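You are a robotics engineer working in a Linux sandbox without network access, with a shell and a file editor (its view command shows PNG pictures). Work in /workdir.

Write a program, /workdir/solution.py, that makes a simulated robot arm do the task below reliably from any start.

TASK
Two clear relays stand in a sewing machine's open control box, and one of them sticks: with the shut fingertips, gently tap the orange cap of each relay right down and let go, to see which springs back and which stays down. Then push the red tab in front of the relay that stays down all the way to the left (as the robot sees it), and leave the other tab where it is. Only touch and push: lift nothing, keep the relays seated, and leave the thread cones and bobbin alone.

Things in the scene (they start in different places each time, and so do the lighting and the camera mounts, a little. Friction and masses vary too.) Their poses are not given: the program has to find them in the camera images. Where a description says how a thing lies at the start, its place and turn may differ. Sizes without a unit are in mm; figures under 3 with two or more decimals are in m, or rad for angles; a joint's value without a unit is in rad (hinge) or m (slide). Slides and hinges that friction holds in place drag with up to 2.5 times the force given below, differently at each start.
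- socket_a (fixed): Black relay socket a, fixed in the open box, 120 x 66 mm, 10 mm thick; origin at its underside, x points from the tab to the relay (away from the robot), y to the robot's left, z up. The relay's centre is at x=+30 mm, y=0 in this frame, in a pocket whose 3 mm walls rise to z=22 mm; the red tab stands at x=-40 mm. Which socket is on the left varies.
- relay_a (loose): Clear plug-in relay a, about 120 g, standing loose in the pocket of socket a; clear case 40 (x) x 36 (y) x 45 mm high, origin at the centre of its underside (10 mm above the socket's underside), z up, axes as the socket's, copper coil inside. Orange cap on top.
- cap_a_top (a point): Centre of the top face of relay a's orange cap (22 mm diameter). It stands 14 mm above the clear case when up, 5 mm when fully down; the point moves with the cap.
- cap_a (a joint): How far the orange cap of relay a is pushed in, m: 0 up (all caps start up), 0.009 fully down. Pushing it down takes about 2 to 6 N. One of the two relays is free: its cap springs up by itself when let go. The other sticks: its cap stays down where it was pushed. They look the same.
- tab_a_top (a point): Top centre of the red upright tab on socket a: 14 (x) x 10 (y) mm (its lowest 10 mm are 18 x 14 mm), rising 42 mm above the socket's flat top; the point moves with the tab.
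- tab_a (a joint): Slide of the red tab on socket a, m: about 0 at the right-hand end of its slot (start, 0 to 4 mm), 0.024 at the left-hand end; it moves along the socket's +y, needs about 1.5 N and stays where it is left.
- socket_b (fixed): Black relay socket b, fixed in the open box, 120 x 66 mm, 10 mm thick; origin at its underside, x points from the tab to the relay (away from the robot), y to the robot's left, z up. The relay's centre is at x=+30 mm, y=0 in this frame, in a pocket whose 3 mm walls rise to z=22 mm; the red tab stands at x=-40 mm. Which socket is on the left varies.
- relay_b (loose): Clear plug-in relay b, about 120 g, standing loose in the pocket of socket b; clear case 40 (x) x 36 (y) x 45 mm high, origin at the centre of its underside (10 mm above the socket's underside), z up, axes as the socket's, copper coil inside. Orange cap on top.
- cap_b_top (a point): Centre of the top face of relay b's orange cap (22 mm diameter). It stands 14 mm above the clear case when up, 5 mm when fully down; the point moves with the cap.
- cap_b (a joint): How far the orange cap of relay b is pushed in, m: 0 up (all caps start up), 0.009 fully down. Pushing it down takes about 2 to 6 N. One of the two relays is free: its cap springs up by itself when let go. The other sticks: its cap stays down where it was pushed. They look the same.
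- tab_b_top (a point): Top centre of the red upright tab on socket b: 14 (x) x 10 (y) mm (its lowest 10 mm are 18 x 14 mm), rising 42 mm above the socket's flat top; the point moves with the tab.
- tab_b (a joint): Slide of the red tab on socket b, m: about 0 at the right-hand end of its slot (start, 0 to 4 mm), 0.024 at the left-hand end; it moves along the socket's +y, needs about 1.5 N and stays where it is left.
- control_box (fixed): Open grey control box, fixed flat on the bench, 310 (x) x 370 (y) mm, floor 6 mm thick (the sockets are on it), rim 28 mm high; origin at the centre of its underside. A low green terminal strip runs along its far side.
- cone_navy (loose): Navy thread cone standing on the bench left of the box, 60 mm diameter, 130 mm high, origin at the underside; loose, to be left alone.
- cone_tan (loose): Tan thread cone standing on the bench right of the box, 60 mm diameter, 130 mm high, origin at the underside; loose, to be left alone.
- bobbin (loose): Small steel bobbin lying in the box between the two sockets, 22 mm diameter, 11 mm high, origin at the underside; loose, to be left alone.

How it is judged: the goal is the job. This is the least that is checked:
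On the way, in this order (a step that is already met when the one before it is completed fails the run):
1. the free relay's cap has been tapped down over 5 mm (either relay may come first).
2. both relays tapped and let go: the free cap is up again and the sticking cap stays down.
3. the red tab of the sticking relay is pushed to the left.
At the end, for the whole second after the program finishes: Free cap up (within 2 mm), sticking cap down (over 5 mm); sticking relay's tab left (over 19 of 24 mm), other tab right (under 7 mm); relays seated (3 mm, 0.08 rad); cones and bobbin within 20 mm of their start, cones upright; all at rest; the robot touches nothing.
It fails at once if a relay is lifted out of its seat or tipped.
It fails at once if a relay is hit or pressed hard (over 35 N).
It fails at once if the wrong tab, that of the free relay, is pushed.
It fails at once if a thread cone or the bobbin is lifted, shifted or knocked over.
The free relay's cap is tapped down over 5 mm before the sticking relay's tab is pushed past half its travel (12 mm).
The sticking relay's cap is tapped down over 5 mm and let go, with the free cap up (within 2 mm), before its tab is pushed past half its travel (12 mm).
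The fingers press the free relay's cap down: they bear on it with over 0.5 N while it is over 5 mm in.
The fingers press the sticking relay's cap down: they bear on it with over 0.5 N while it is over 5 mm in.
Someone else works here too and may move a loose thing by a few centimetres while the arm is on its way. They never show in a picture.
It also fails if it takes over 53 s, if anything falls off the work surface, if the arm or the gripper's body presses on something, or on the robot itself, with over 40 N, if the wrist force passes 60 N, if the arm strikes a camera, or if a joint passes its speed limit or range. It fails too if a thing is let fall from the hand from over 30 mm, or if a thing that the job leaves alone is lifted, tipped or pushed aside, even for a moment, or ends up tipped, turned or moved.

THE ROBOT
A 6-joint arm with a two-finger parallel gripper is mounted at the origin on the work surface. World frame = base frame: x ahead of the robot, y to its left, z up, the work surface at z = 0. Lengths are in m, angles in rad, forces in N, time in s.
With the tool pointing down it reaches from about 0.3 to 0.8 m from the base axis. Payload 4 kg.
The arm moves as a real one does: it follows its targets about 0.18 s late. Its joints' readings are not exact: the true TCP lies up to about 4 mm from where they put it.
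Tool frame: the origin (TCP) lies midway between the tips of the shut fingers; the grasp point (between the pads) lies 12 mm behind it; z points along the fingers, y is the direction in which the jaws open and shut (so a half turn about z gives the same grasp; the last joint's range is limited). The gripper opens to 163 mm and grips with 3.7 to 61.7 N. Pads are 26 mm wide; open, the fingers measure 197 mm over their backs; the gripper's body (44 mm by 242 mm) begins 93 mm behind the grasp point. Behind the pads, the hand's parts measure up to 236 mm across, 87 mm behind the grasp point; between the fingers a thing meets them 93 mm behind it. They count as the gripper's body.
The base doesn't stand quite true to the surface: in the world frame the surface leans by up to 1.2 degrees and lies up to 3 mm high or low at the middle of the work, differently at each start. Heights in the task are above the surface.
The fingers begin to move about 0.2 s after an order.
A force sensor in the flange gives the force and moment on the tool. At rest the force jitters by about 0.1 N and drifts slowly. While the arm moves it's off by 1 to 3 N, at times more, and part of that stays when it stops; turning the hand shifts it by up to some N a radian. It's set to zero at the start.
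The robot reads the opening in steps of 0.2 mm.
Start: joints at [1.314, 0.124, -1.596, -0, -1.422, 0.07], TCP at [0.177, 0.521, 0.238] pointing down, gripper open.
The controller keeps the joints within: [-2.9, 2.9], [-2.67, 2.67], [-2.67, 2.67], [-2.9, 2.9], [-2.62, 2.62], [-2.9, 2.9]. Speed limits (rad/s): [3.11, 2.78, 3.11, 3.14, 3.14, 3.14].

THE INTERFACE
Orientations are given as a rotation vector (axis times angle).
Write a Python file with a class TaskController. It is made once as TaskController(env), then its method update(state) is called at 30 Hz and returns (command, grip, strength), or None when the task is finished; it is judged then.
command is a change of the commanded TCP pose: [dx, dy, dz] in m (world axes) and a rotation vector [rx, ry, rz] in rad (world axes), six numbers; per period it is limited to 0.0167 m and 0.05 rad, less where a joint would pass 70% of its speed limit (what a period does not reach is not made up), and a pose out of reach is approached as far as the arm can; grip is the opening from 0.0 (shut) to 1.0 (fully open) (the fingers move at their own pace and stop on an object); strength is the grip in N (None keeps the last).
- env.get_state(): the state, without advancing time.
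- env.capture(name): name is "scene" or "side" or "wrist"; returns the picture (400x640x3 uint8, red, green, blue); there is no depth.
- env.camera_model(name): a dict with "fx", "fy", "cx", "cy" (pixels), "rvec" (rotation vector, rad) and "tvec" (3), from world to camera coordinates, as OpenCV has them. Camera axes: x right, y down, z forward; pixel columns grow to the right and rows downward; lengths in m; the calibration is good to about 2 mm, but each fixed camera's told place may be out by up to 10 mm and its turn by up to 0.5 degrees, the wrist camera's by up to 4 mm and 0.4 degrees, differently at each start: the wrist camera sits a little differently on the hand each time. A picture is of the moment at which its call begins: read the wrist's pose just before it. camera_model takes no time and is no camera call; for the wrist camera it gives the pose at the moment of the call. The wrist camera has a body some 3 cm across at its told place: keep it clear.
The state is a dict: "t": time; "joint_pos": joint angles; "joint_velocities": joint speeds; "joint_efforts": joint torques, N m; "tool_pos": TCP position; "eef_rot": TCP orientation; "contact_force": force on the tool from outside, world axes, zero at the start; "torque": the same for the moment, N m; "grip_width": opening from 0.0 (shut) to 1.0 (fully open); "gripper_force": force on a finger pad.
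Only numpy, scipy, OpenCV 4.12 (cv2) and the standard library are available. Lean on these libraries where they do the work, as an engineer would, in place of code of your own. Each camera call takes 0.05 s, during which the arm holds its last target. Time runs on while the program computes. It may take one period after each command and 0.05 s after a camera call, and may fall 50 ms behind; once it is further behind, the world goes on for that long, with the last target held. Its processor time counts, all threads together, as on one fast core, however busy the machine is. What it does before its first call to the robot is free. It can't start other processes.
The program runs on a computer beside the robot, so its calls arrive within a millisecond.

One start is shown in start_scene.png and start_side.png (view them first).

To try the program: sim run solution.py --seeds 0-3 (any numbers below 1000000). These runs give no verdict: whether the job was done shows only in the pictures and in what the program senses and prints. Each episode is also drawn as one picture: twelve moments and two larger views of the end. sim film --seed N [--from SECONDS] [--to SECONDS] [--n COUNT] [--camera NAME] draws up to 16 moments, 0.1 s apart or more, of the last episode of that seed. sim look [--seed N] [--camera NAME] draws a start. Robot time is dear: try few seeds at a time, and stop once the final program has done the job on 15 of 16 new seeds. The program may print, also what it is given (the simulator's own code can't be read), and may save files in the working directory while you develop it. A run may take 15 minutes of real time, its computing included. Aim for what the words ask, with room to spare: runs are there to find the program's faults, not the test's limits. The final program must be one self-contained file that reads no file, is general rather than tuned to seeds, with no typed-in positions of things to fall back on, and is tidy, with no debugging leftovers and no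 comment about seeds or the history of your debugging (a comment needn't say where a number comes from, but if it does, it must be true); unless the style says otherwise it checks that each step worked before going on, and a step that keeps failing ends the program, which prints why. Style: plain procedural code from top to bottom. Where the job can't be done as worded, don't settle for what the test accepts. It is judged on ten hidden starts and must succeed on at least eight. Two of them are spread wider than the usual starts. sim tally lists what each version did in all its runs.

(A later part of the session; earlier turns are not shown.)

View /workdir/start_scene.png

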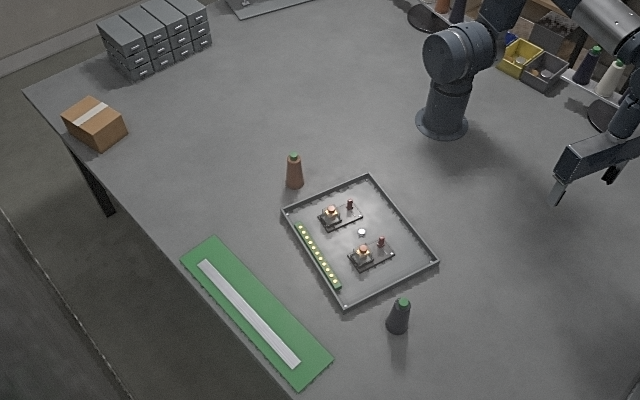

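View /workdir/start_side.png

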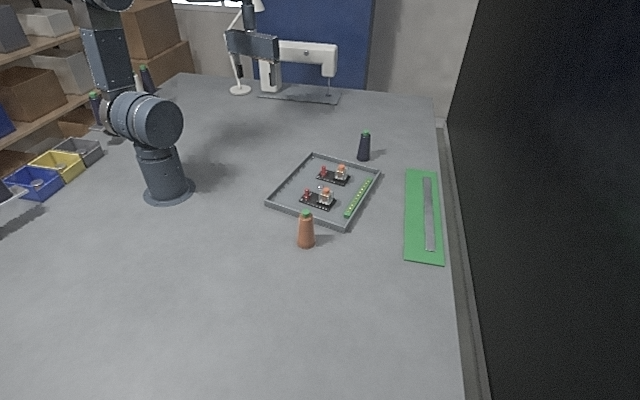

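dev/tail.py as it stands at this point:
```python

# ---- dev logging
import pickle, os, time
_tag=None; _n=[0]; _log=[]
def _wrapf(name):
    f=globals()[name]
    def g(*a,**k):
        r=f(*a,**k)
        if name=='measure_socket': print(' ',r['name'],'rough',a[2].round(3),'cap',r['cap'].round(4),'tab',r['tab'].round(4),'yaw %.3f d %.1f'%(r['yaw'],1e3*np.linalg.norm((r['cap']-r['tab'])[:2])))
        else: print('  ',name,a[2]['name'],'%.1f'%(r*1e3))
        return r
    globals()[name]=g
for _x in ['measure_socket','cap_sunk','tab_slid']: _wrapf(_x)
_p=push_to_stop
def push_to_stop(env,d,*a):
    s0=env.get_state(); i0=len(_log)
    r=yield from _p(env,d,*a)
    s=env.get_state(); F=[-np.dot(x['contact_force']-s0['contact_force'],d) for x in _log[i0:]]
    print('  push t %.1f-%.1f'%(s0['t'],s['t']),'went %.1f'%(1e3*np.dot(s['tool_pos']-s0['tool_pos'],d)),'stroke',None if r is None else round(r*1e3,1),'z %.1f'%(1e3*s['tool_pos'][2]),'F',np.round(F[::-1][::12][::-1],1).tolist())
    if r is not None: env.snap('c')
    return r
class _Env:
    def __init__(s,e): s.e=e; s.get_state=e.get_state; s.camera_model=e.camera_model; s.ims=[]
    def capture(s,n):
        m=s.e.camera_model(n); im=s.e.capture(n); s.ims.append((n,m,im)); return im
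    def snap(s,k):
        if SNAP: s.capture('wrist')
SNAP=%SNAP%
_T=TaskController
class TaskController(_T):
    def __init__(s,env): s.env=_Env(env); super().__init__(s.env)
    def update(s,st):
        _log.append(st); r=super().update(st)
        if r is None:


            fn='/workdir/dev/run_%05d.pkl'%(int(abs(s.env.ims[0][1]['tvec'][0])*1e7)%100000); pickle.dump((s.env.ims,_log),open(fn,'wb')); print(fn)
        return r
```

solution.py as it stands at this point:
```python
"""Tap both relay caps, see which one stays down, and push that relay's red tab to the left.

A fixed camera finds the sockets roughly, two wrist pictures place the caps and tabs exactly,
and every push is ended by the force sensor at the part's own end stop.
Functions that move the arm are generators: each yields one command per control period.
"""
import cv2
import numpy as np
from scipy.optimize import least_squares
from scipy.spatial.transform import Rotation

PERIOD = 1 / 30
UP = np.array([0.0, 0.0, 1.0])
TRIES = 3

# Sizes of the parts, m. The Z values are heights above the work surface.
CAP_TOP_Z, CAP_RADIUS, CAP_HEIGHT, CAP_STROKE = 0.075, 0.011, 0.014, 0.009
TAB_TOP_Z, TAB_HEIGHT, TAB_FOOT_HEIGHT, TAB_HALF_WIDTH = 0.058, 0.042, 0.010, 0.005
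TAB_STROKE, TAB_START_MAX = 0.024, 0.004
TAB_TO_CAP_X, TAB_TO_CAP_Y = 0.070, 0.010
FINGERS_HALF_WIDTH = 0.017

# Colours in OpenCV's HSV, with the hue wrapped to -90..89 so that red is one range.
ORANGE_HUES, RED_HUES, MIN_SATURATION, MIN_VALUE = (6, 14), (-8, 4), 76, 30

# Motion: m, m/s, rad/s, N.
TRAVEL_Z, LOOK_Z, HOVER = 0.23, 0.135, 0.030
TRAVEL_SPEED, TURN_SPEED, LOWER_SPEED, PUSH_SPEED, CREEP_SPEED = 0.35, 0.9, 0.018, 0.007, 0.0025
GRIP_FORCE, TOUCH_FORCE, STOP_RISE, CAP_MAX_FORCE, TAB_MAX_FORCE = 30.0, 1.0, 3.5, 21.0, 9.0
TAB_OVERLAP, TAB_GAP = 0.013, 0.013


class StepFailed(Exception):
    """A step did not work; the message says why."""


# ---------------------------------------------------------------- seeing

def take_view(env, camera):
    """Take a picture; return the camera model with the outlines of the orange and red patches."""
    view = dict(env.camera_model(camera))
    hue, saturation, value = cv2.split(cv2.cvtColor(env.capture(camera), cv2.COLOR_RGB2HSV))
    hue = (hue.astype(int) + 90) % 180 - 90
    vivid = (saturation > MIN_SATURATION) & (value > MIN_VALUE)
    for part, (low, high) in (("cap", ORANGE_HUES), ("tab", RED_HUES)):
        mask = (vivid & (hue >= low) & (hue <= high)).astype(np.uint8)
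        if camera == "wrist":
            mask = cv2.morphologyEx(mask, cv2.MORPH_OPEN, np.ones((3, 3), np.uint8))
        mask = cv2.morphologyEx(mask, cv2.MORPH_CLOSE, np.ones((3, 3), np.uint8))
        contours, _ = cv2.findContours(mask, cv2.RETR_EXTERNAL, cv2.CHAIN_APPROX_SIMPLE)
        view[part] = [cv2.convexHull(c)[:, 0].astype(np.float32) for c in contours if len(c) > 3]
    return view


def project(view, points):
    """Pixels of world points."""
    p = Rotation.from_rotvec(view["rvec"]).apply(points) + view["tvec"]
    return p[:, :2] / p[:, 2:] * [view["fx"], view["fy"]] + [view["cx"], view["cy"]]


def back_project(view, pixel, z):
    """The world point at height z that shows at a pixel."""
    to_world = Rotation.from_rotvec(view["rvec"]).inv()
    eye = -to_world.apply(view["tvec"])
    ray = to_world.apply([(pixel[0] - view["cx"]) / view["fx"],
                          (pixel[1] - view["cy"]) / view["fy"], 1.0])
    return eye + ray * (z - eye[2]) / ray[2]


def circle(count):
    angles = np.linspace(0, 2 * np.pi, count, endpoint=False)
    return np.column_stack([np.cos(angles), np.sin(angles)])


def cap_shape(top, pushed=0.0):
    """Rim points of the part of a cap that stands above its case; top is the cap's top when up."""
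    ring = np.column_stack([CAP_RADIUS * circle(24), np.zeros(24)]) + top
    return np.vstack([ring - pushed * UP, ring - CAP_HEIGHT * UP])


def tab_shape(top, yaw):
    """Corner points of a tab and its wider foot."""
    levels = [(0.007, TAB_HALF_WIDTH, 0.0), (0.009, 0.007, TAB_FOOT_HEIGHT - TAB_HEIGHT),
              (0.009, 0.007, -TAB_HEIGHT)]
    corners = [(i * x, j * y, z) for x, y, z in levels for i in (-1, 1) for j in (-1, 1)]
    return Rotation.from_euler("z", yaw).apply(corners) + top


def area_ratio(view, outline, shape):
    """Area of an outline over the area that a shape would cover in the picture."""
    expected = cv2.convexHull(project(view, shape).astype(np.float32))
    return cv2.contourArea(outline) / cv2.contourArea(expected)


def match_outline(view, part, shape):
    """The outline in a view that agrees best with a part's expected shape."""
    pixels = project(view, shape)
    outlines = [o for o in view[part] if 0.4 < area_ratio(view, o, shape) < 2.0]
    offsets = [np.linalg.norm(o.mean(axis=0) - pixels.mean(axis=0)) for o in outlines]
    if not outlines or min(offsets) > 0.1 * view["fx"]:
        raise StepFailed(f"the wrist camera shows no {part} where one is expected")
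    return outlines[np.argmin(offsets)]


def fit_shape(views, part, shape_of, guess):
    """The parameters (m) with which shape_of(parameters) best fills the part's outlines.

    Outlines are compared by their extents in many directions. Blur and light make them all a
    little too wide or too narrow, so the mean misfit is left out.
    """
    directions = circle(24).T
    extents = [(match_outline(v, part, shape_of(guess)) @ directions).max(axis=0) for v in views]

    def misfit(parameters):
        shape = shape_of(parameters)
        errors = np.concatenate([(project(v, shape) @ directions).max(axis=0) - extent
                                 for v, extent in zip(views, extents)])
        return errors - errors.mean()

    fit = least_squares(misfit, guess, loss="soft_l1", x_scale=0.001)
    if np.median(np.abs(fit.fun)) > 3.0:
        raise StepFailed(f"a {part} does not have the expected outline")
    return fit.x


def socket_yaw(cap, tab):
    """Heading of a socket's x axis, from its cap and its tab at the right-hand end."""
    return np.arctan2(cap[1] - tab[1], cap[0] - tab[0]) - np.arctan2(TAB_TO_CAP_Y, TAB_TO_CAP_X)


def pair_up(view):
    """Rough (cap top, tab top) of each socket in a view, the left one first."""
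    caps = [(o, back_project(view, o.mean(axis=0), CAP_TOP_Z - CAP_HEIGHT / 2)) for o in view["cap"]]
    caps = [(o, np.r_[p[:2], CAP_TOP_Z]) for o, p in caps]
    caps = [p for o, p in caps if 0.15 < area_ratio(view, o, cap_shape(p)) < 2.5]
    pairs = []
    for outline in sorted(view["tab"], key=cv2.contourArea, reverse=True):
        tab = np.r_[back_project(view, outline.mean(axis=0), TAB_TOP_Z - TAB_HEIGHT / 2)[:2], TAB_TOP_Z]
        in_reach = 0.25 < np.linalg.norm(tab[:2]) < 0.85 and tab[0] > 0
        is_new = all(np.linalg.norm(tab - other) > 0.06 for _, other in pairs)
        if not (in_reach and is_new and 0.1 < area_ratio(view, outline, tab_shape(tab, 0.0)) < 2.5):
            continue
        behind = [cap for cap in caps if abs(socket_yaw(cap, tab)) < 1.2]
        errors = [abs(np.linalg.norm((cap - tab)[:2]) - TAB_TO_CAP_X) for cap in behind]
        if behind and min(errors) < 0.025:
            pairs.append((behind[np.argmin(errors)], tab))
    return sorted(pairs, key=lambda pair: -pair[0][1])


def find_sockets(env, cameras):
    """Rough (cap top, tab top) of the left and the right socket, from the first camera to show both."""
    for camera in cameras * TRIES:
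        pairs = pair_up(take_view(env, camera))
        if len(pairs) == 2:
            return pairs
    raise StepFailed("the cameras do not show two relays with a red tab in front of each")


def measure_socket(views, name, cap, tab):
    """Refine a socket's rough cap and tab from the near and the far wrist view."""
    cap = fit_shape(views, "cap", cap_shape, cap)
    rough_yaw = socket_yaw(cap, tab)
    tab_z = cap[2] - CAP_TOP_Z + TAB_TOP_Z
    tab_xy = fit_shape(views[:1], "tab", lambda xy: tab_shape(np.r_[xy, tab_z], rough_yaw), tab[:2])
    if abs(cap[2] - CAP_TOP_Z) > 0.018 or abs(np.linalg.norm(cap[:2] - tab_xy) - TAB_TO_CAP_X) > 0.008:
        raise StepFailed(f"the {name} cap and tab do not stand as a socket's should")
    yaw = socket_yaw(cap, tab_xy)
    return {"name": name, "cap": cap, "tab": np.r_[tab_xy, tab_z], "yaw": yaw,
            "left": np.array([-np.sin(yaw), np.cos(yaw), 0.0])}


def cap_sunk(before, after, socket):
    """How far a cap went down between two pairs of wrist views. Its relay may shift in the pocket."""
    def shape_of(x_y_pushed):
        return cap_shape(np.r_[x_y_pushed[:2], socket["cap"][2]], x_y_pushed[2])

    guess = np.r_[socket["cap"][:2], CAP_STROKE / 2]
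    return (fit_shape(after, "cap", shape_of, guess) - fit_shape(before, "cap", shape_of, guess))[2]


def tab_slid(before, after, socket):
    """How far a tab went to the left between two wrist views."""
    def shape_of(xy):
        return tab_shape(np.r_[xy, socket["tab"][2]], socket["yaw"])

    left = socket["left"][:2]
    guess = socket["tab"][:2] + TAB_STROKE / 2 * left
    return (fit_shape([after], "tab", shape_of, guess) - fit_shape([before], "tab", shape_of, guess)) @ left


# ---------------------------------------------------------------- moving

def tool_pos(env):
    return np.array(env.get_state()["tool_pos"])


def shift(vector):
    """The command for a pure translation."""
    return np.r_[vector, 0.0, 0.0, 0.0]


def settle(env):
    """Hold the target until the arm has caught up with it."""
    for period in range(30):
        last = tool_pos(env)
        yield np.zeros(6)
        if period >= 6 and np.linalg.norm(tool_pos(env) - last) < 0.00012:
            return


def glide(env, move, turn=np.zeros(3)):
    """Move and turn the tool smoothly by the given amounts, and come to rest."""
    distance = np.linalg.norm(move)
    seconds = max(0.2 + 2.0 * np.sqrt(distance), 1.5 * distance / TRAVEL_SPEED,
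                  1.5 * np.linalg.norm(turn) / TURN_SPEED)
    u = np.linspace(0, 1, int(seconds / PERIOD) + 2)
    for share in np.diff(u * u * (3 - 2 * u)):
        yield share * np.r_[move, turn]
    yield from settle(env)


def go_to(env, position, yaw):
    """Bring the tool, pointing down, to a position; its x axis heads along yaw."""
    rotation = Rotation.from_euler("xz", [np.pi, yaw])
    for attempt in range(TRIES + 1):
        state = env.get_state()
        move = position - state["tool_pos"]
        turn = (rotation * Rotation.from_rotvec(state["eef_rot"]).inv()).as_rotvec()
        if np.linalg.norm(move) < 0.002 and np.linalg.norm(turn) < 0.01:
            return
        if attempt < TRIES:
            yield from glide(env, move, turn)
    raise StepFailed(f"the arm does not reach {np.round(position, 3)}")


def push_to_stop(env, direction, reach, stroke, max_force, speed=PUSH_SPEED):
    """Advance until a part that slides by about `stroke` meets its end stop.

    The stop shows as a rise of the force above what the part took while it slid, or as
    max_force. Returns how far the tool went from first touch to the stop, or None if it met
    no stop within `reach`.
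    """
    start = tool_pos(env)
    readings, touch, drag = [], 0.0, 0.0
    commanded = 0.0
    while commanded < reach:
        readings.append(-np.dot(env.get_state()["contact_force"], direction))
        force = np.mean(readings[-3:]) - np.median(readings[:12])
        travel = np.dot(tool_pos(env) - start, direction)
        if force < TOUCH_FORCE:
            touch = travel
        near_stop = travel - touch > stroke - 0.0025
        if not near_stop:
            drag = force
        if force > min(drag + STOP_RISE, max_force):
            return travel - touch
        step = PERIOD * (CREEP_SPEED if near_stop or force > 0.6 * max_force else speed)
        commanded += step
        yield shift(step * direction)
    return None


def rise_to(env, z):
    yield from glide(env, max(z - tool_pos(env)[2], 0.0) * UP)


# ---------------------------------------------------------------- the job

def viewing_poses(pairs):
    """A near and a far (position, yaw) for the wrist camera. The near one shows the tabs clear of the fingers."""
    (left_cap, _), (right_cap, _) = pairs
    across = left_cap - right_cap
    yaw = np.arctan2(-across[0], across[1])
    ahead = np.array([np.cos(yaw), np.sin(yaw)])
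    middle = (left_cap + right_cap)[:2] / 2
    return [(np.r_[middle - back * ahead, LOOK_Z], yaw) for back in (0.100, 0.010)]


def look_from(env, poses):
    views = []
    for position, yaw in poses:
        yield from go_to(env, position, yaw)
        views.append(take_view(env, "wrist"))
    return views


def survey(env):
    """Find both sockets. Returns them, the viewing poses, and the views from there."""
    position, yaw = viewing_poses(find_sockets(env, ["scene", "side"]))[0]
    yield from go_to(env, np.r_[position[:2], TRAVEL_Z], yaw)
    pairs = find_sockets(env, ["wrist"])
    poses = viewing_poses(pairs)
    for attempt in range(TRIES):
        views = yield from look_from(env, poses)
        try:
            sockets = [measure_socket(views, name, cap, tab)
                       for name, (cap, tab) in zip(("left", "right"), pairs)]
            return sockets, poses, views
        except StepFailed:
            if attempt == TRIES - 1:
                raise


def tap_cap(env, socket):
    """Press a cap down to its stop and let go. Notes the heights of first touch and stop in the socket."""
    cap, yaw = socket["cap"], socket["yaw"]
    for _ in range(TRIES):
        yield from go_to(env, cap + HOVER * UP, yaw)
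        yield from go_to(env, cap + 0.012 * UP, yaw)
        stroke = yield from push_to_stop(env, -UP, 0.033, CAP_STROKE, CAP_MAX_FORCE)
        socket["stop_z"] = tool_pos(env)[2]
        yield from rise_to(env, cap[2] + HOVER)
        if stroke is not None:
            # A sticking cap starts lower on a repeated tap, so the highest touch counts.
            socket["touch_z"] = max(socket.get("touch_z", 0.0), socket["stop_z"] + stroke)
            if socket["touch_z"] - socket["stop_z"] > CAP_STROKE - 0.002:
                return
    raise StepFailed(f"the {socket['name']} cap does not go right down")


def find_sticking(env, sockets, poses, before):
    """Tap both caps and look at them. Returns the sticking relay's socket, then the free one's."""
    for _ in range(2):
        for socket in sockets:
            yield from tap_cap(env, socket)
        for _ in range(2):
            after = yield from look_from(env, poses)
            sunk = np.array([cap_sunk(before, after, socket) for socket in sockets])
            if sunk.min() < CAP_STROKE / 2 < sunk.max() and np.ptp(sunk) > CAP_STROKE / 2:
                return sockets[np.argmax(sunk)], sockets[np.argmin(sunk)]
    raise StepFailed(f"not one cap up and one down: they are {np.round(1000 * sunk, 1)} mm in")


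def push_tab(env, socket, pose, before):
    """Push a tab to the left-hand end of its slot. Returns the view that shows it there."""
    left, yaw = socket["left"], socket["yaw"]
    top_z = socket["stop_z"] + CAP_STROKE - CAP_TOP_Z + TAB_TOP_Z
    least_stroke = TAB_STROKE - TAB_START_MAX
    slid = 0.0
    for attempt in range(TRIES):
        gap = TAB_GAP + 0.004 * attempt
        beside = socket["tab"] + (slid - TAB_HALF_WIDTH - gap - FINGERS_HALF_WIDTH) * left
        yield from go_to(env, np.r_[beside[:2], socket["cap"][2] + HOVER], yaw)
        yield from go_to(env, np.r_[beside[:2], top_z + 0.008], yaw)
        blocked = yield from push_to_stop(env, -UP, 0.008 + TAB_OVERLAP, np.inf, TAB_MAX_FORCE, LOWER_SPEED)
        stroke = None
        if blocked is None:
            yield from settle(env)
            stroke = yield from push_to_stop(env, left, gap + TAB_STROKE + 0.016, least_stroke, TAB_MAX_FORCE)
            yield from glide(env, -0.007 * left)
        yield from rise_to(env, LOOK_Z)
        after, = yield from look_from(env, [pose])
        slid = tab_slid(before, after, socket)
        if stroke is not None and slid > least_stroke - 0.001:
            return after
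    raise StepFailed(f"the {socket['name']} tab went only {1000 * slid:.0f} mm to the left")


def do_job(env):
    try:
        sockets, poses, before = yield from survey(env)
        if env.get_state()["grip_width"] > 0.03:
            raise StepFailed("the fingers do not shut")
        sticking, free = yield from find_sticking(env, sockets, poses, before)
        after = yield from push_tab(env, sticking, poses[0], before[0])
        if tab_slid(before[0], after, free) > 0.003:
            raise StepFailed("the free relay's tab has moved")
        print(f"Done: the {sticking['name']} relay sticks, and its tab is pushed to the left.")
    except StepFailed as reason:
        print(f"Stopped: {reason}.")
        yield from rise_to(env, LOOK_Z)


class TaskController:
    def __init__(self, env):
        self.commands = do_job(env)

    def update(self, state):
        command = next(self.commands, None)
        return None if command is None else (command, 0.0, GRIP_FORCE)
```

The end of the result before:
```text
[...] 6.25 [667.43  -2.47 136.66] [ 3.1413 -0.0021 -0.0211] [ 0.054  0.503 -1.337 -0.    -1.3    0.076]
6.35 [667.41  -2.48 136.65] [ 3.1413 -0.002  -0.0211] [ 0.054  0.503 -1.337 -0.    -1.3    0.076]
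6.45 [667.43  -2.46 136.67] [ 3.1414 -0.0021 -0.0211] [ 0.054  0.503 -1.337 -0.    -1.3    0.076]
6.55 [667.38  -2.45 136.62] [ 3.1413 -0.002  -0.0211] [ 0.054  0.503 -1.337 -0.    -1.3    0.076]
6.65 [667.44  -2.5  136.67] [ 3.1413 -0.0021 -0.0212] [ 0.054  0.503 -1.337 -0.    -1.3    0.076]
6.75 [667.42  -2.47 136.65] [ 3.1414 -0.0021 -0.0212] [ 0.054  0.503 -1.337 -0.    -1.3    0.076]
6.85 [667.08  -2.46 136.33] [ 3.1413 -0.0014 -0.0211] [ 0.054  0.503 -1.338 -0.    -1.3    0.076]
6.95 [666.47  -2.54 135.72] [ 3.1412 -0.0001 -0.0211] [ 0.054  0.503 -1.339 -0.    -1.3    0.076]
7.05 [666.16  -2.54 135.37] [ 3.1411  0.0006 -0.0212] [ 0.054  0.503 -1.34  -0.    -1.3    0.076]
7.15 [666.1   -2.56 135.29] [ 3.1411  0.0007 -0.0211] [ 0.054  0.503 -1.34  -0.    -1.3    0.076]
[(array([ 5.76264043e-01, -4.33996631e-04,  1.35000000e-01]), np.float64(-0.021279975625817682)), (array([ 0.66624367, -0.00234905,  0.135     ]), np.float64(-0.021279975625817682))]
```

```bash
cd /workdir; python3 - <<'E'
import re
s=open('solution.py').read()
def rep(a,b,new):
    global s
    i=s.index(a); j=s.index(b,i); s=s[:i]+new+s[j:]
def sub(a,b):
    global s
    assert s.count(a)==1,a; s=s.replace(a,b)
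i=s.index("# ---------------------------------------------------------------- moving"); j=s.index("class TaskController")
s=s[:i]+re.sub(r'\benv\b','arm',s[i:j]).replace("arm.get_state","arm.env.get_state").replace("take_view(arm","take_view(arm.env").replace("find_sockets(arm","find_sockets(arm.env")+s[j:]
sub("import cv2\n","from types import SimpleNamespace\n\nimport cv2\n")
sub("per control period.\n","per control period.\nTheir argument `arm` holds the environment and the pose commanded so far.\n")
rep("def tool_pos","def push_to_stop",'''def tool_pos(arm):
    return np.array(arm.env.get_state()["tool_pos"])


def adopt_measured_pose(arm):
    """Take the arm's measured pose as the commanded one."""
    arm.position = tool_pos(arm)
    arm.rotation = Rotation.from_rotvec(arm.env.get_state()["eef_rot"])


def step_by(arm, move, turn=np.zeros(3)):
    """One period's command, which is also added to the commanded pose."""
    arm.position = arm.position + move
    arm.rotation = Rotation.from_rotvec(turn) * arm.rotation
    return np.r_[move, turn]


def settle(arm):
    """Hold the target until the arm has caught up with it, for a second at most."""
    for period in range(30):
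        last = tool_pos(arm)
        yield np.zeros(6)
        now = tool_pos(arm)
        if period >= 6 and np.linalg.norm(now - last) < 0.00015 and np.linalg.norm(now - arm.position) < 0.002:
            return


def glide(arm, move, turn=np.zeros(3)):
    """Move and turn the tool smoothly by the given amounts, and come to rest."""
    distance = np.linalg.norm(move)
    seconds = max(0.2 + 2.0 * np.sqrt(distance), 1.5 * distance / TRAVEL_SPEED,
                  1.5 * np.linalg.norm(turn) / TURN_SPEED)
    u = np.linspace(0, 1, int(seconds / PERIOD) + 2)
    for share in np.diff(u * u * (3 - 2 * u)):
        yield step_by(arm, share * move, share * turn)
    yield from settle(arm)


def go_to(arm, position, yaw):
    """Bring the tool, pointing down, to a position; its x axis heads along yaw."""
    rotation = Rotation.from_euler("xz", [np.pi, yaw])
    for _ in range(TRIES):
        yield from glide(arm, position - arm.position, (rotation * arm.rotation.inv()).as_rotvec())
        turn_left = rotation * Rotation.from_rotvec(arm.env.get_state()["eef_rot"]).inv()
        if np.linalg.norm(position - tool_pos(arm)) < 0.004 and turn_left.magnitude() < 0.02:
            return
        adopt_measured_pose(arm)
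    raise StepFailed(f"the arm does not reach {np.round(position, 3)}")


''')
sub("yield shift(step * direction)","yield step_by(arm, step * direction)")
sub("z - tool_pos(arm)[2]","z - arm.position[2]")
sub("def do_job(arm):\n","def do_job(env):\n    arm = SimpleNamespace(env=env)\n    adopt_measured_pose(arm)\n")
open('solution.py','w').write(s)
t=open('dev/tail.py').read()
t=t.replace("def push_to_stop(env,d,*a):\n","def push_to_stop(arm,d,*a):\n    env=arm.env\n").replace("_p(env,d","_p(arm,d")
open('dev/tail.py','w').write(t)
E
(cat solution.py; sed "s/%SNAP%/False/" dev/tail.py) > dbg.py; sim run dbg.py --seeds 7,10; sed -n '/-- moving/,$p' solution.py; awk 'length>110' solution.py
```

```text
seed 7: ran (36.02 s)
  peaks (forces smoothed over 0.04 s; joint_speed as a share of its limit): {'wrist_N': 17.77, 'joint_speed': 0.24}
  printed:
      left rough [0.679 0.082 0.075] cap [0.6779 0.081  0.0762] tab [0.6074 0.0846 0.0592] yaw -0.194 d 70.6
      right rough [ 0.676 -0.086  0.075] cap [ 0.6758 -0.0873  0.0739] tab [ 0.605  -0.089   0.0569] yaw -0.117 d 70.8
      push t 7.5-11.6 went 21.8 stroke 9.2 z 67.2 F [0.3, 0.4, 0.0, -0.2, 0.1, 10.2, 10.4, 10.6, 10.2, 10.5, 15.8]
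      push t 14.6-18.4 went 22.1 stroke 9.2 z 64.6 F [-0.3, -0.1, 0.2, 0.5, 0.2, 2.6, 4.0, 5.4, 5.9, 8.9]
       cap_sunk left 9.2
       cap_sunk right 0.2
      push t 24.2-25.3 went 18.1 stroke None z 50.0 F [0.3, -0.2, -0.2]
      push t 25.6-31.6 went 34.3 stroke 21.9 z 47.0 F [0.2, 0.3, 0.2, 0.2, 0.7, 4.0, 4.0, 4.1, 3.9, 3.5, 4.1, 4.1, 4.1, 4.0, 4.1, 8.4]
       tab_slid left 21.3
       tab_slid right 0.1
    Done: the left relay sticks, and its tab is pushed to the left.
    /workdir/dev/run_25682.pkl
seed 10: ran (33.85 s)
  peaks (forces smoothed over 0.04 s; joint_speed as a share of its limit): {'wrist_N': 11.35, 'joint_speed': 0.26}
  printed:
      left rough [0.605 0.046 0.075] cap [0.6053 0.0467 0.0722] tab [0.5339 0.0521 0.0552] yaw -0.218 d 71.6
      right rough [ 0.574 -0.09   0.075] cap [ 0.5722 -0.0913  0.0702] tab [ 0.5011 -0.0878  0.0532] yaw -0.191 d 71.2
      push t 7.1-10.7 went 20.0 stroke 9.2 z 65.2 F [0.3, -0.5, 0.2, 0.1, 5.3, 5.1, 5.3, 5.6, 9.4]
      push t 13.6-16.8 went 18.3 stroke 8.9 z 64.6 F [-0.3, -0.5, -0.8, 1.8, 3.1, 4.6, 5.2, 8.8]
       cap_sunk left 10.8
       cap_sunk right 0.1
      push t 22.1-23.3 went 18.2 stroke None z 48.1 F [-0.0, 0.0, -0.1]
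      push t 23.5-29.6 went 33.3 stroke 22.9 z 45.0 F [-0.1, -0.0, 0.3, 0.1, 2.6, 2.7, 2.4, 2.6, 2.4, 2.4, 2.2, 2.4, 2.4, 2.4, 2.5, 6.6]
       tab_slid left 22.8
       tab_slid right -0.0
    Done: the left relay sticks, and its tab is pushed to the left.
    /workdir/dev/run_66887.pkl
seed 7 drawn, picture: /workdir/pics/film_14_7.png
seed 10 drawn, picture: /workdir/pics/film_14_10.png
2 run
# ---------------------------------------------------------------- moving

def tool_pos(arm):
    return np.array(arm.env.get_state()["tool_pos"])


def adopt_measured_pose(arm):
    """Take the arm's measured pose as the commanded one."""
    arm.position = tool_pos(arm)
    arm.rotation = Rotation.from_rotvec(arm.env.get_state()["eef_rot"])


def step_by(arm, move, turn=np.zeros(3)):
    """One period's command, which is also added to the commanded pose."""
    arm.position = arm.position + move
    arm.rotation = Rotation.from_rotvec(turn) * arm.rotation
    return np.r_[move, turn]


def settle(arm):
    """Hold the target until the arm has caught up with it, for a second at most."""
    for period in range(30):
        last = tool_pos(arm)
        yield np.zeros(6)
        now = tool_pos(arm)
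        if period >= 6 and np.linalg.norm(now - last) < 0.00015 and np.linalg.norm(now - arm.position) < 0.002:
            return


def glide(arm, move, turn=np.zeros(3)):
    """Move and turn the tool smoothly by the given amounts, and come to rest."""
    distance = np.linalg.norm(move)
    seconds = max(0.2 + 2.0 * np.sqrt(distance), 1.5 * distance / TRAVEL_SPEED,
                  1.5 * np.linalg.norm(turn) / TURN_SPEED)
    u = np.linspace(0, 1, int(seconds / PERIOD) + 2)
    for share in np.diff(u * u * (3 - 2 * u)):
        yield step_by(arm, share * move, share * turn)
    yield from settle(arm)


def go_to(arm, position, yaw):
    """Bring the tool, pointing down, to a position; its x axis heads along yaw."""
    rotation = Rotation.from_euler("xz", [np.pi, yaw])
    for _ in range(TRIES):
        yield from glide(arm, position - arm.position, (rotation * arm.rotation.inv()).as_rotvec())
        turn_left = rotation * Rotation.from_rotvec(arm.env.get_state()["eef_rot"]).inv()
        if np.linalg.norm(position - tool_pos(arm)) < 0.004 and turn_left.magnitude() < 0.02:
            return
        adopt_measured_pose(arm)
    raise StepFailed(f"the arm does not reach {np.round(position, 3)}")


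def push_to_stop(arm, direction, reach, stroke, max_force, speed=PUSH_SPEED):
    """Advance until a part that slides by about `stroke` meets its end stop.

    The stop shows as a rise of the force above what the part took while it slid, or as
    max_force. Returns how far the tool went from first touch to the stop, or None if it met
    no stop within `reach`.
    """
    start = tool_pos(arm)
    readings, touch, drag = [], 0.0, 0.0
    commanded = 0.0
    while commanded < reach:
        readings.append(-np.dot(arm.env.get_state()["contact_force"], direction))
        force = np.mean(readings[-3:]) - np.median(readings[:12])
        travel = np.dot(tool_pos(arm) - start, direction)
        if force < TOUCH_FORCE:
            touch = travel
        near_stop = travel - touch > stroke - 0.0025
        if not near_stop:
            drag = force
        if force > min(drag + STOP_RISE, max_force):
            return travel - touch
        step = PERIOD * (CREEP_SPEED if near_stop or force > 0.6 * max_force else speed)
        commanded += step
        yield step_by(arm, step * direction)
    return None


def rise_to(arm, z):
    yield from glide(arm, max(z - arm.position[2], 0.0) * UP)


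# ---------------------------------------------------------------- the job

def viewing_poses(pairs):
    """A near and a far (position, yaw) for the wrist camera. The near one shows the tabs clear of the fingers."""
    (left_cap, _), (right_cap, _) = pairs
    across = left_cap - right_cap
    yaw = np.arctan2(-across[0], across[1])
    ahead = np.array([np.cos(yaw), np.sin(yaw)])
    middle = (left_cap + right_cap)[:2] / 2
    return [(np.r_[middle - back * ahead, LOOK_Z], yaw) for back in (0.100, 0.010)]


def look_from(arm, poses):
    views = []
    for position, yaw in poses:
        yield from go_to(arm, position, yaw)
        views.append(take_view(arm.env, "wrist"))
    return views


def survey(arm):
    """Find both sockets. Returns them, the viewing poses, and the views from there."""
    position, yaw = viewing_poses(find_sockets(arm.env, ["scene", "side"]))[0]
    yield from go_to(arm, np.r_[position[:2], TRAVEL_Z], yaw)
    pairs = find_sockets(arm.env, ["wrist"])
    poses = viewing_poses(pairs)
    for attempt in range(TRIES):
        views = yield from look_from(arm, poses)
        try:
            sockets = [measure_socket(views, name, cap, tab)
                       for name, (cap, tab) in zip(("left", "right"), pairs)]
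            return sockets, poses, views
        except StepFailed:
            if attempt == TRIES - 1:
                raise


def tap_cap(arm, socket):
    """Press a cap down to its stop and let go. Notes the heights of first touch and stop in the socket."""
    cap, yaw = socket["cap"], socket["yaw"]
    for _ in range(TRIES):
        yield from go_to(arm, cap + HOVER * UP, yaw)
        yield from go_to(arm, cap + 0.012 * UP, yaw)
        stroke = yield from push_to_stop(arm, -UP, 0.033, CAP_STROKE, CAP_MAX_FORCE)
        socket["stop_z"] = tool_pos(arm)[2]
        yield from rise_to(arm, cap[2] + HOVER)
        if stroke is not None:
            # A sticking cap starts lower on a repeated tap, so the highest touch counts.
            socket["touch_z"] = max(socket.get("touch_z", 0.0), socket["stop_z"] + stroke)
            if socket["touch_z"] - socket["stop_z"] > CAP_STROKE - 0.002:
                return
    raise StepFailed(f"the {socket['name']} cap does not go right down")


def find_sticking(arm, sockets, poses, before):
    """Tap both caps and look at them. Returns the sticking relay's socket, then the free one's."""
    for _ in range(2):
        for socket in sockets:
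            yield from tap_cap(arm, socket)
        for _ in range(2):
            after = yield from look_from(arm, poses)
            sunk = np.array([cap_sunk(before, after, socket) for socket in sockets])
            if sunk.min() < CAP_STROKE / 2 < sunk.max() and np.ptp(sunk) > CAP_STROKE / 2:
                return sockets[np.argmax(sunk)], sockets[np.argmin(sunk)]
    raise StepFailed(f"not one cap up and one down: they are {np.round(1000 * sunk, 1)} mm in")


def push_tab(arm, socket, pose, before):
    """Push a tab to the left-hand end of its slot. Returns the view that shows it there."""
    left, yaw = socket["left"], socket["yaw"]
    top_z = socket["stop_z"] + CAP_STROKE - CAP_TOP_Z + TAB_TOP_Z
    least_stroke = TAB_STROKE - TAB_START_MAX
    slid = 0.0
    for attempt in range(TRIES):
        gap = TAB_GAP + 0.004 * attempt
        beside = socket["tab"] + (slid - TAB_HALF_WIDTH - gap - FINGERS_HALF_WIDTH) * left
        yield from go_to(arm, np.r_[beside[:2], socket["cap"][2] + HOVER], yaw)
        yield from go_to(arm, np.r_[beside[:2], top_z + 0.008], yaw)
        blocked = yield from push_to_stop(arm, -UP, 0.008 + TAB_OVERLAP, np.inf, TAB_MAX_FORCE, LOWER_SPEED)
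        stroke = None
        if blocked is None:
            yield from settle(arm)
            stroke = yield from push_to_stop(arm, left, gap + TAB_STROKE + 0.016, least_stroke, TAB_MAX_FORCE)
            yield from glide(arm, -0.007 * left)
        yield from rise_to(arm, LOOK_Z)
        after, = yield from look_from(arm, [pose])
        slid = tab_slid(before, after, socket)
        if stroke is not None and slid > least_stroke - 0.001:
            return after
    raise StepFailed(f"the {socket['name']} tab went only {1000 * slid:.0f} mm to the left")


def do_job(env):
    arm = SimpleNamespace(env=env)
    adopt_measured_pose(arm)
    try:
        sockets, poses, before = yield from survey(arm)
        if arm.env.get_state()["grip_width"] > 0.03:
            raise StepFailed("the fingers do not shut")
        sticking, free = yield from find_sticking(arm, sockets, poses, before)
        after = yield from push_tab(arm, sticking, poses[0], before[0])
        if tab_slid(before[0], after, free) > 0.003:
            raise StepFailed("the free relay's tab has moved")
        print(f"Done: the {sticking['name']} relay sticks, and its tab is pushed to the left.")
    except StepFailed as reason:
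        print(f"Stopped: {reason}.")
        yield from rise_to(arm, LOOK_Z)


class TaskController:
    def __init__(self, env):
        self.commands = do_job(env)

    def update(self, state):
        command = next(self.commands, None)
        return None if command is None else (command, 0.0, GRIP_FORCE)
        if period >= 6 and np.linalg.norm(now - last) < 0.00015 and np.linalg.norm(now - arm.position) < 0.002:
    """A near and a far (position, yaw) for the wrist camera. The near one shows the tabs clear of the fingers."""
```

```bash
cd /workdir; python3 - <<'E'
s=open('solution.py').read()
s=s.replace("""        if period >= 6 and np.linalg.norm(now - last) < 0.00015 and np.linalg.norm(now - arm.position) < 0.002:
""","""        is_still = np.linalg.norm(now - last) < 0.00015
        if period >= 6 and is_still and np.linalg.norm(now - arm.position) < 0.002:
""").replace("A near and a far (position, yaw) for the wrist camera. The near one shows the tabs clear of the fingers.","A near and a far (position, yaw) to look from. The near one shows the tabs clear of the fingers.")
open('solution.py','w').write(s)
E
sim run solution.py --seeds 100-107
```

```text
seed 100: ran (36.42 s)
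  peaks (forces smoothed over 0.04 s; joint_speed as a share of its limit): {'wrist_N': 16.68, 'joint_speed': 0.25}
  printed:
    Done: the right relay sticks, and its tab is pushed to the left.
seed 101: ran (38.02 s)
  peaks (forces smoothed over 0.04 s; joint_speed as a share of its limit): {'wrist_N': 16.45, 'joint_speed': 0.25}
  printed:
    Done: the left relay sticks, and its tab is pushed to the left.
seed 102: ran (33.68 s)
  peaks (forces smoothed over 0.04 s; joint_speed as a share of its limit): {'wrist_N': 11.76, 'joint_speed': 0.27}
  printed:
    Done: the left relay sticks, and its tab is pushed to the left.
seed 103: ran (35.12 s)
  peaks (forces smoothed over 0.04 s; joint_speed as a share of its limit): {'wrist_N': 17.23, 'joint_speed': 0.27}
  printed:
    Done: the right relay sticks, and its tab is pushed to the left.
seed 104: ran (35.82 s)
  peaks (forces smoothed over 0.04 s; joint_speed as a share of its limit): {'wrist_N': 11.75, 'joint_speed': 0.29}
  printed:
    Done: the right relay sticks, and its tab is pushed to the left.
seed 105: ran (35.28 s, 0.07 s of it while the program computed)
  peaks (forces smoothed over 0.04 s; joint_speed as a share of its limit): {'wrist_N': 13.92, 'joint_speed': 0.27}
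  printed:
    Done: the left relay sticks, and its tab is pushed to the left.
seed 106: ran (36.98 s)
  peaks (forces smoothed over 0.04 s; joint_speed as a share of its limit): {'wrist_N': 14.94, 'joint_speed': 0.25}
  printed:
    Done: the right relay sticks, and its tab is pushed to the left.
seed 107: ran (35.42 s, 0.13 s of it while the program computed)
  peaks (forces smoothed over 0.04 s; joint_speed as a share of its limit): {'wrist_N': 13.48, 'joint_speed': 0.3}
  printed:
    Done: the left relay sticks, and its tab is pushed to the left.
seed 100 drawn, picture: /workdir/pics/film_22_100.png
seed 101 drawn, picture: /workdir/pics/film_22_101.png
seed 102 drawn, picture: /workdir/pics/film_22_102.png
seed 103 drawn, picture: /workdir/pics/film_22_103.png
seed 104 drawn, picture: /workdir/pics/film_22_104.png
seed 105 drawn, picture: /workdir/pics/film_22_105.png
seed 106 drawn, picture: /workdir/pics/film_22_106.png
seed 107 drawn, picture: /workdir/pics/film_22_107.png
8 run
```

```bash
cd /workdir; sim run solution.py --seeds 108-115 | grep -v drawn; python3 - <<'E'
import cv2,glob,numpy as np
for n,rg in (('a',range(100,108)),('b',range(108,116))):
    o=[]
    for s in rg:
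        im=cv2.imread(glob.glob(f'pics/film_*_{s}.png')[0])
        t=np.hstack([im[675:975,:600],np.vstack([cv2.resize(im[40:190,60:260],(200,150)),im[490:640,960:1160]])])
        t=np.hstack([t,cv2.resize(im[820:1050,780:1030],(326,300))])
        cv2.putText(t,str(s),(5,290),0,.8,(0,255,255),2); o.append(t)
    cv2.imwrite(f'dev/end_{n}.png',np.vstack([np.hstack(o[i:i+2]) for i in range(0,8,2)]))
E
```

View /workdir/dev/end_a.png

View /workdir/dev/end_b.png

```text
seed 108: ran (35.51 s, 0.16 s of it while the program computed)
  peaks (forces smoothed over 0.04 s; joint_speed as a share of its limit): {'wrist_N': 11.64, 'joint_speed': 0.28}
  printed:
    Done: the left relay sticks, and its tab is pushed to the left.
seed 109: ran (35.48 s)
  peaks (forces smoothed over 0.04 s; joint_speed as a share of its limit): {'wrist_N': 10.95, 'joint_speed': 0.27}
  printed:
    Done: the right relay sticks, and its tab is pushed to the left.
seed 110: ran (36.88 s)
  peaks (forces smoothed over 0.04 s; joint_speed as a share of its limit): {'wrist_N': 13.89, 'joint_speed': 0.24}
  printed:
    Done: the right relay sticks, and its tab is pushed to the left.
seed 111: ran (35.28 s)
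  peaks (forces smoothed over 0.04 s; joint_speed as a share of its limit): {'wrist_N': 13.53, 'joint_speed': 0.26}
  printed:
    Done: the right relay sticks, and its tab is pushed to the left.
seed 112: ran (36.02 s)
  peaks (forces smoothed over 0.04 s; joint_speed as a share of its limit): {'wrist_N': 13.39, 'joint_speed': 0.25}
  printed:
    Done: the right relay sticks, and its tab is pushed to the left.
seed 113: ran (35.75 s)
  peaks (forces smoothed over 0.04 s; joint_speed as a share of its limit): {'wrist_N': 17.92, 'joint_speed': 0.26}
  printed:
    Done: the left relay sticks, and its tab is pushed to the left.
seed 114: ran (35.52 s)
  peaks (forces smoothed over 0.04 s; joint_speed as a share of its limit): {'wrist_N': 16.93, 'joint_speed': 0.29}
  printed:
    Done: the right relay sticks, and its tab is pushed to the left.
seed 115: ran (32.92 s)
  peaks (forces smoothed over 0.04 s; joint_speed as a share of its limit): {'wrist_N': 15.42, 'joint_speed': 0.26}
  printed:
    Done: the left relay sticks, and its tab is pushed to the left.
8 run
```

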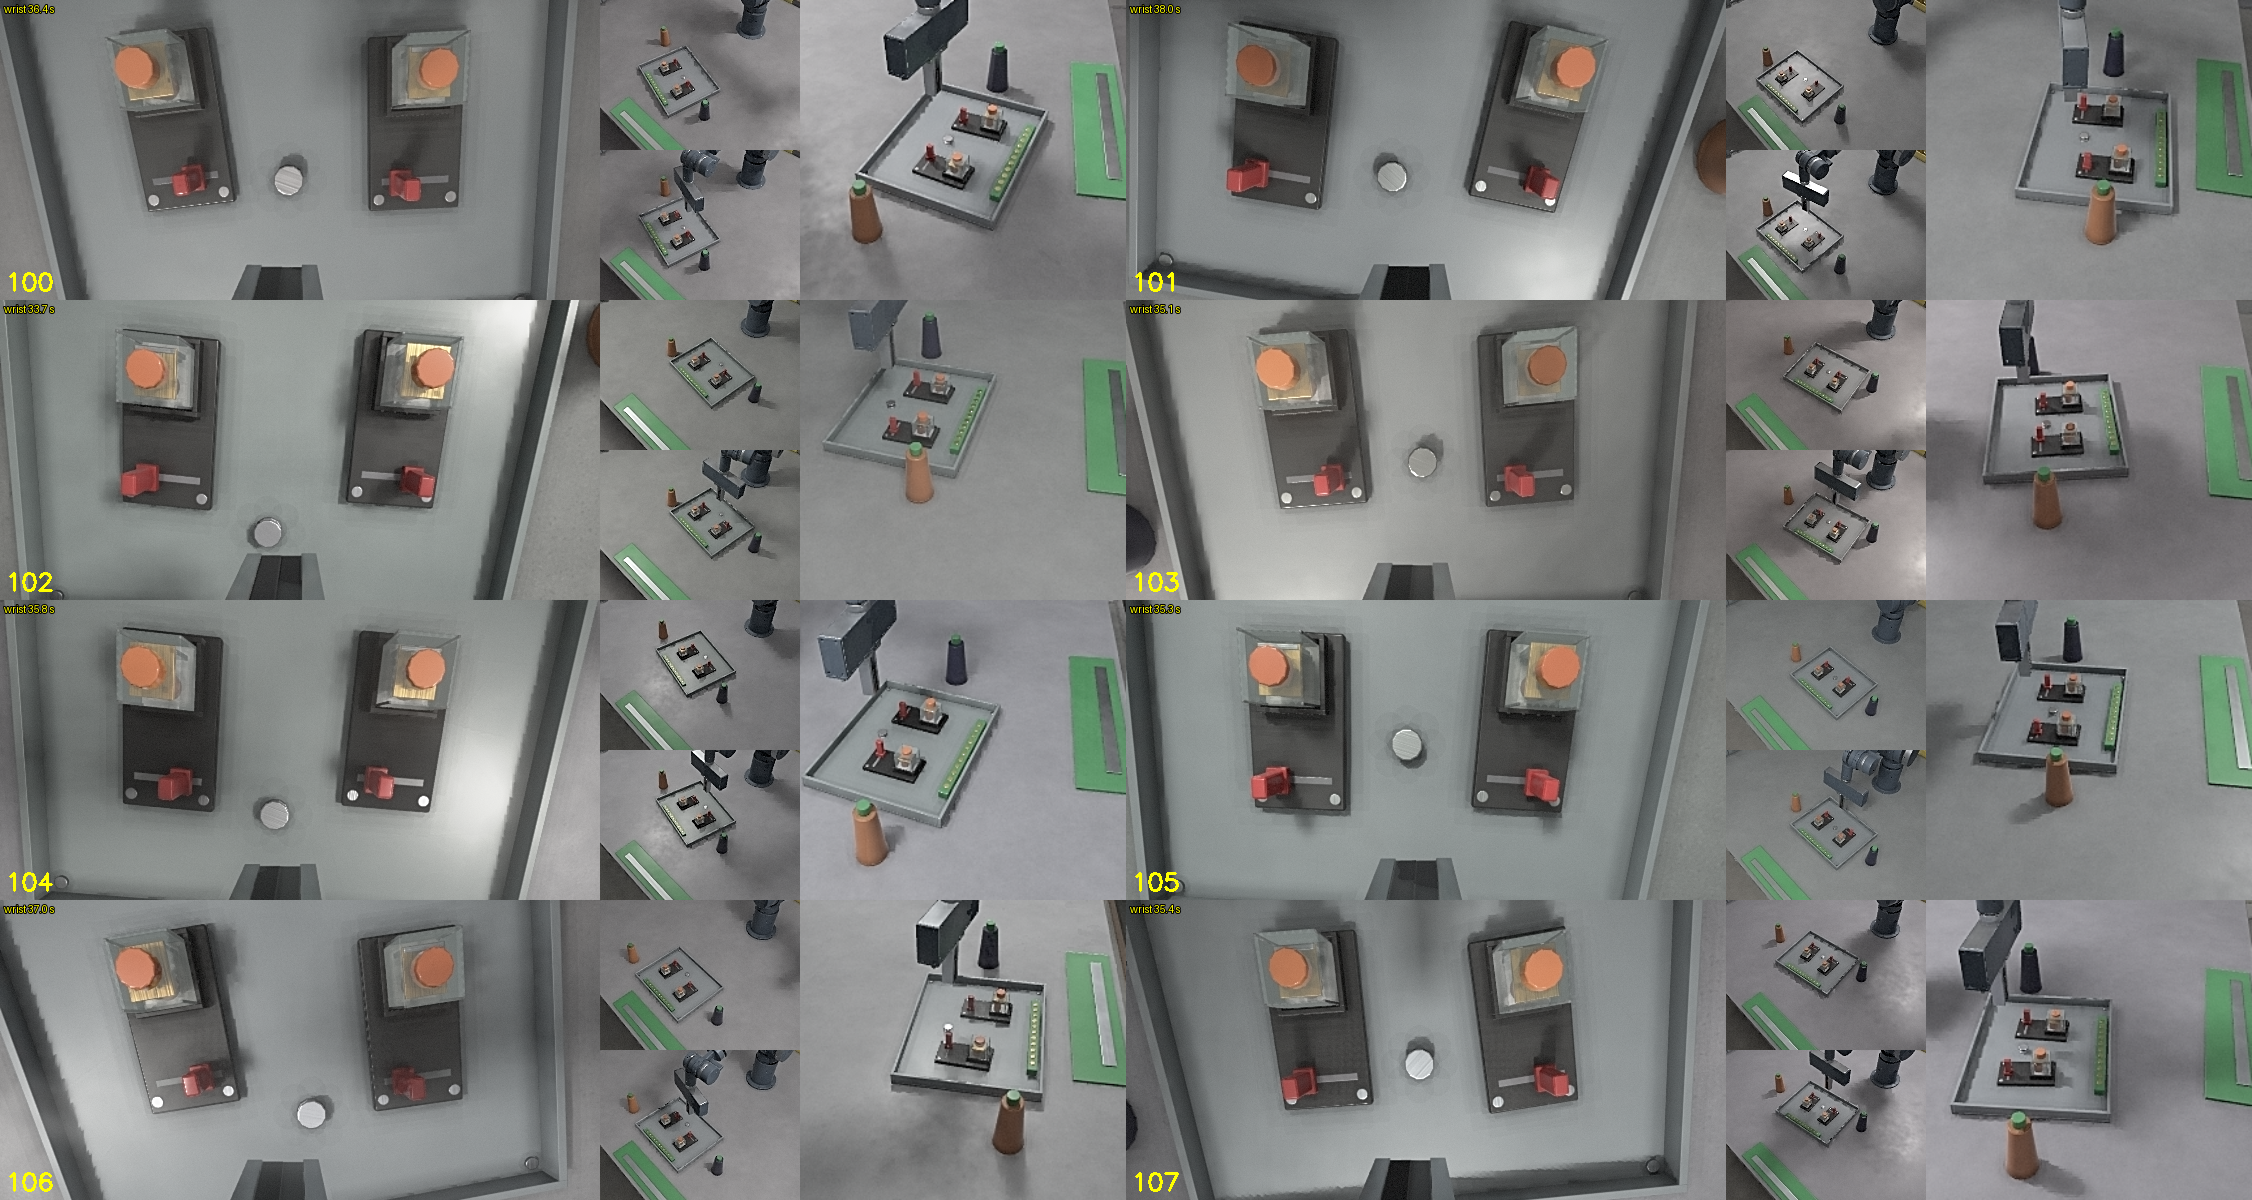

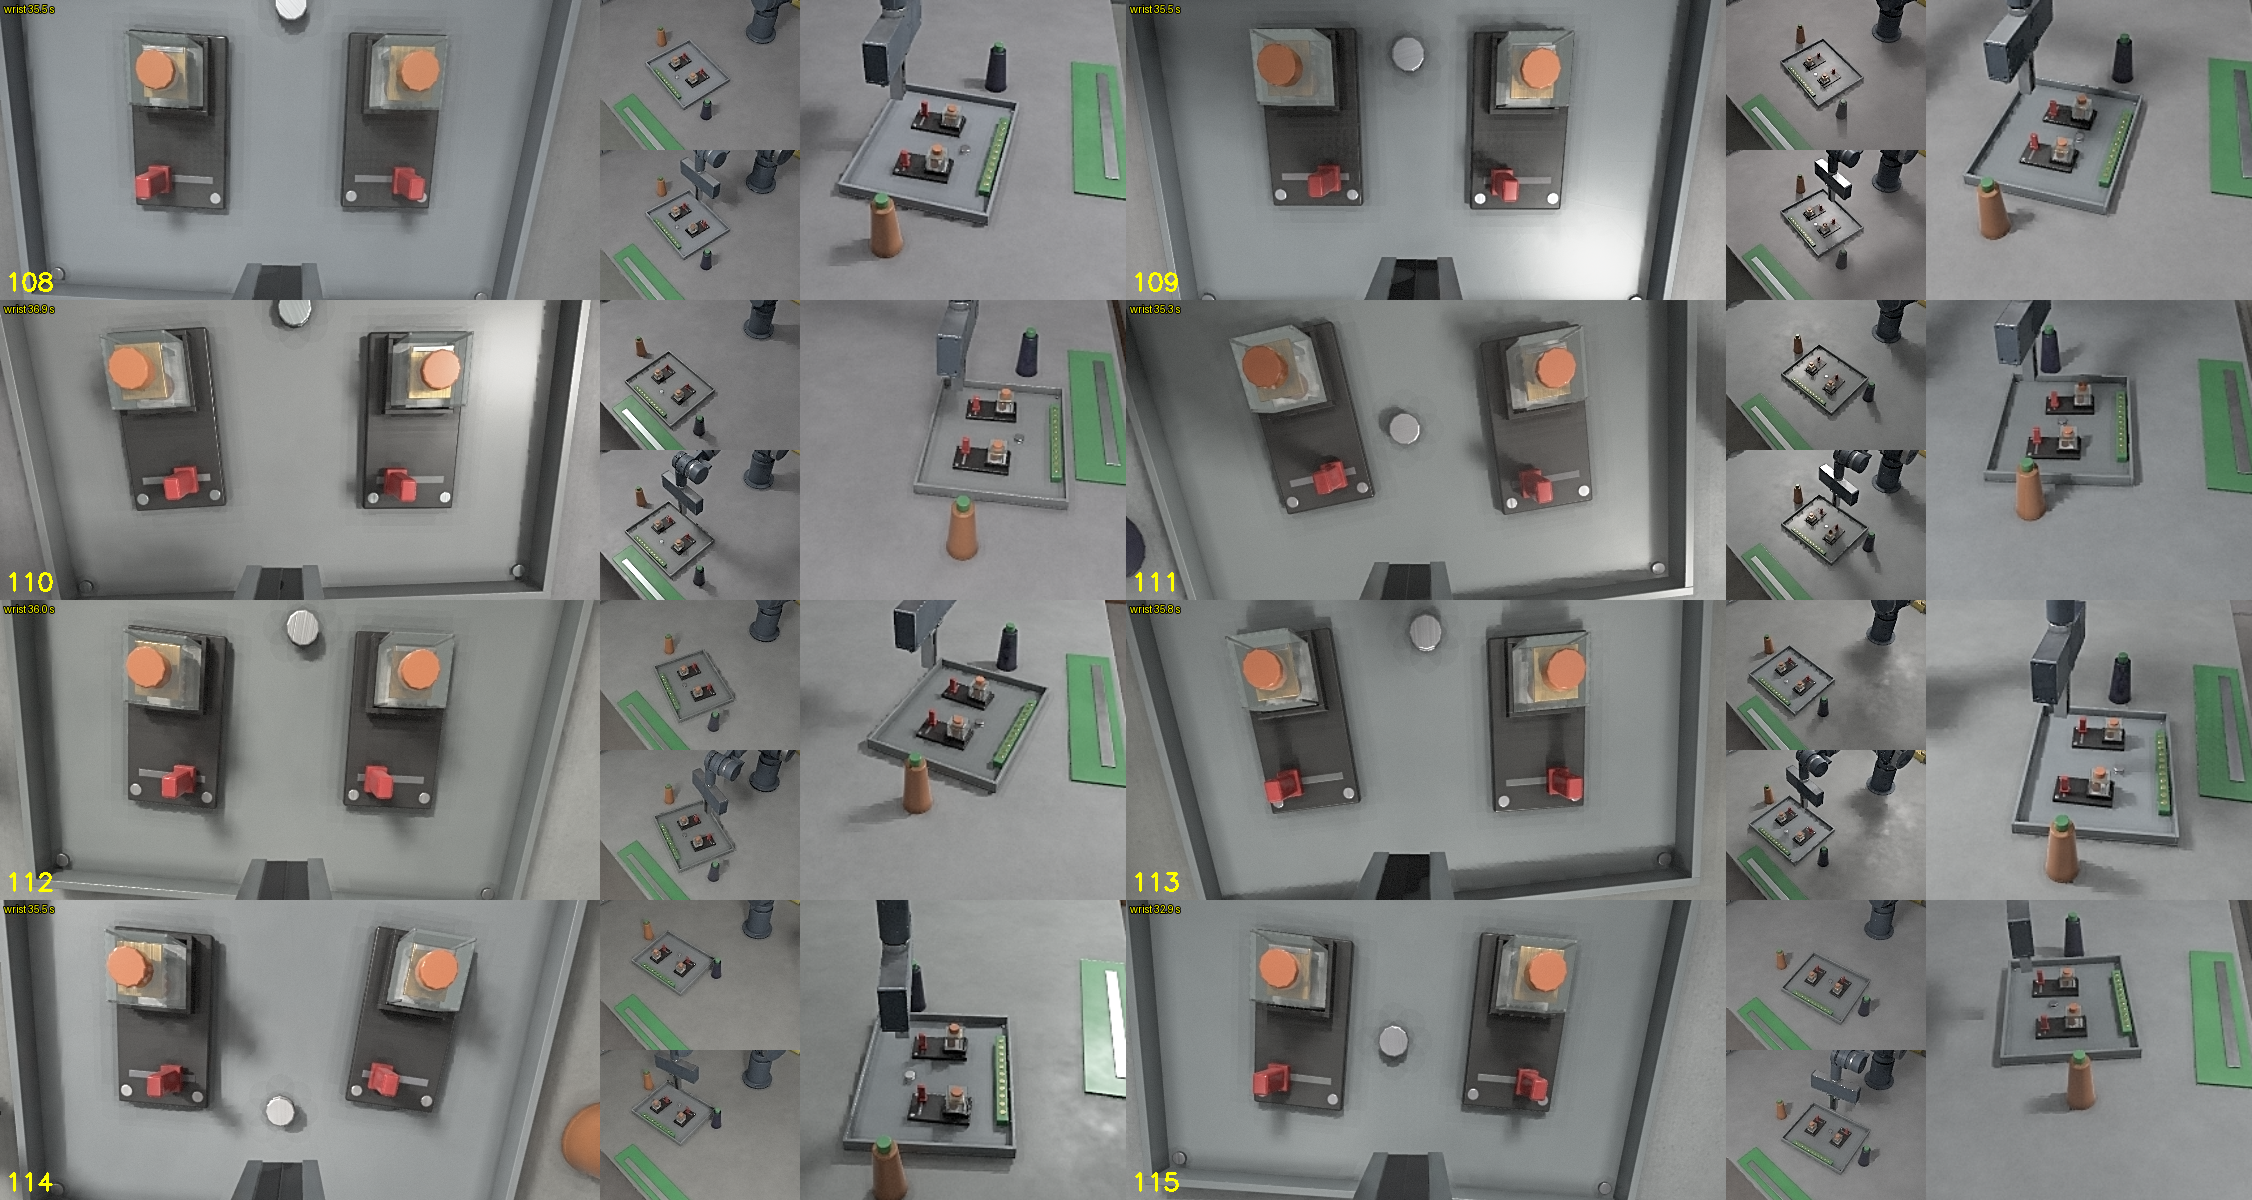

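```bash
cd /workdir; rm -rf probe.py dbg.py dev __pycache__; sim tally; grep -n "print\|open(" solution.py; ls
```

```text
version 1, probe.py: 1 runs, on seeds 0; peak wrist force 0 N, highest fall 0 mm, largest shift of a thing to be left alone 0 mm
version 2, probe.py: 1 runs, on seeds 0; peak wrist force 22 N, highest fall 0 mm, largest shift of a thing to be left alone 0 mm
version 3, dbg.py: 2 runs, on seeds 1-2; peak wrist force 12 N, highest fall 0 mm, largest shift of a thing to be left alone 0 mm
version 4, dbg.py: 4 runs, on seeds 2-5; peak wrist force 16 N, highest fall 0 mm, largest shift of a thing to be left alone 0 mm
version 5, dbg.py: 4 runs, on seeds 6-9; peak wrist force 15 N, highest fall 0 mm, largest shift of a thing to be left alone 0 mm
version 6, dbg.py: 2 runs, on seeds 7,10; peak wrist force 18 N, highest fall 0 mm, largest shift of a thing to be left alone 0 mm
version 7, solution.py as it stands: 16 runs, on seeds 100-115; peak wrist force 18 N, highest fall 0 mm, largest shift of a thing to be left alone 0 mm
381:        print(f"Done: the {sticking['name']} relay sticks, and its tab is pushed to the left.")
383:        print(f"Stopped: {reason}.")
pics
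solution.py
start_scene.png
start_side.png
```

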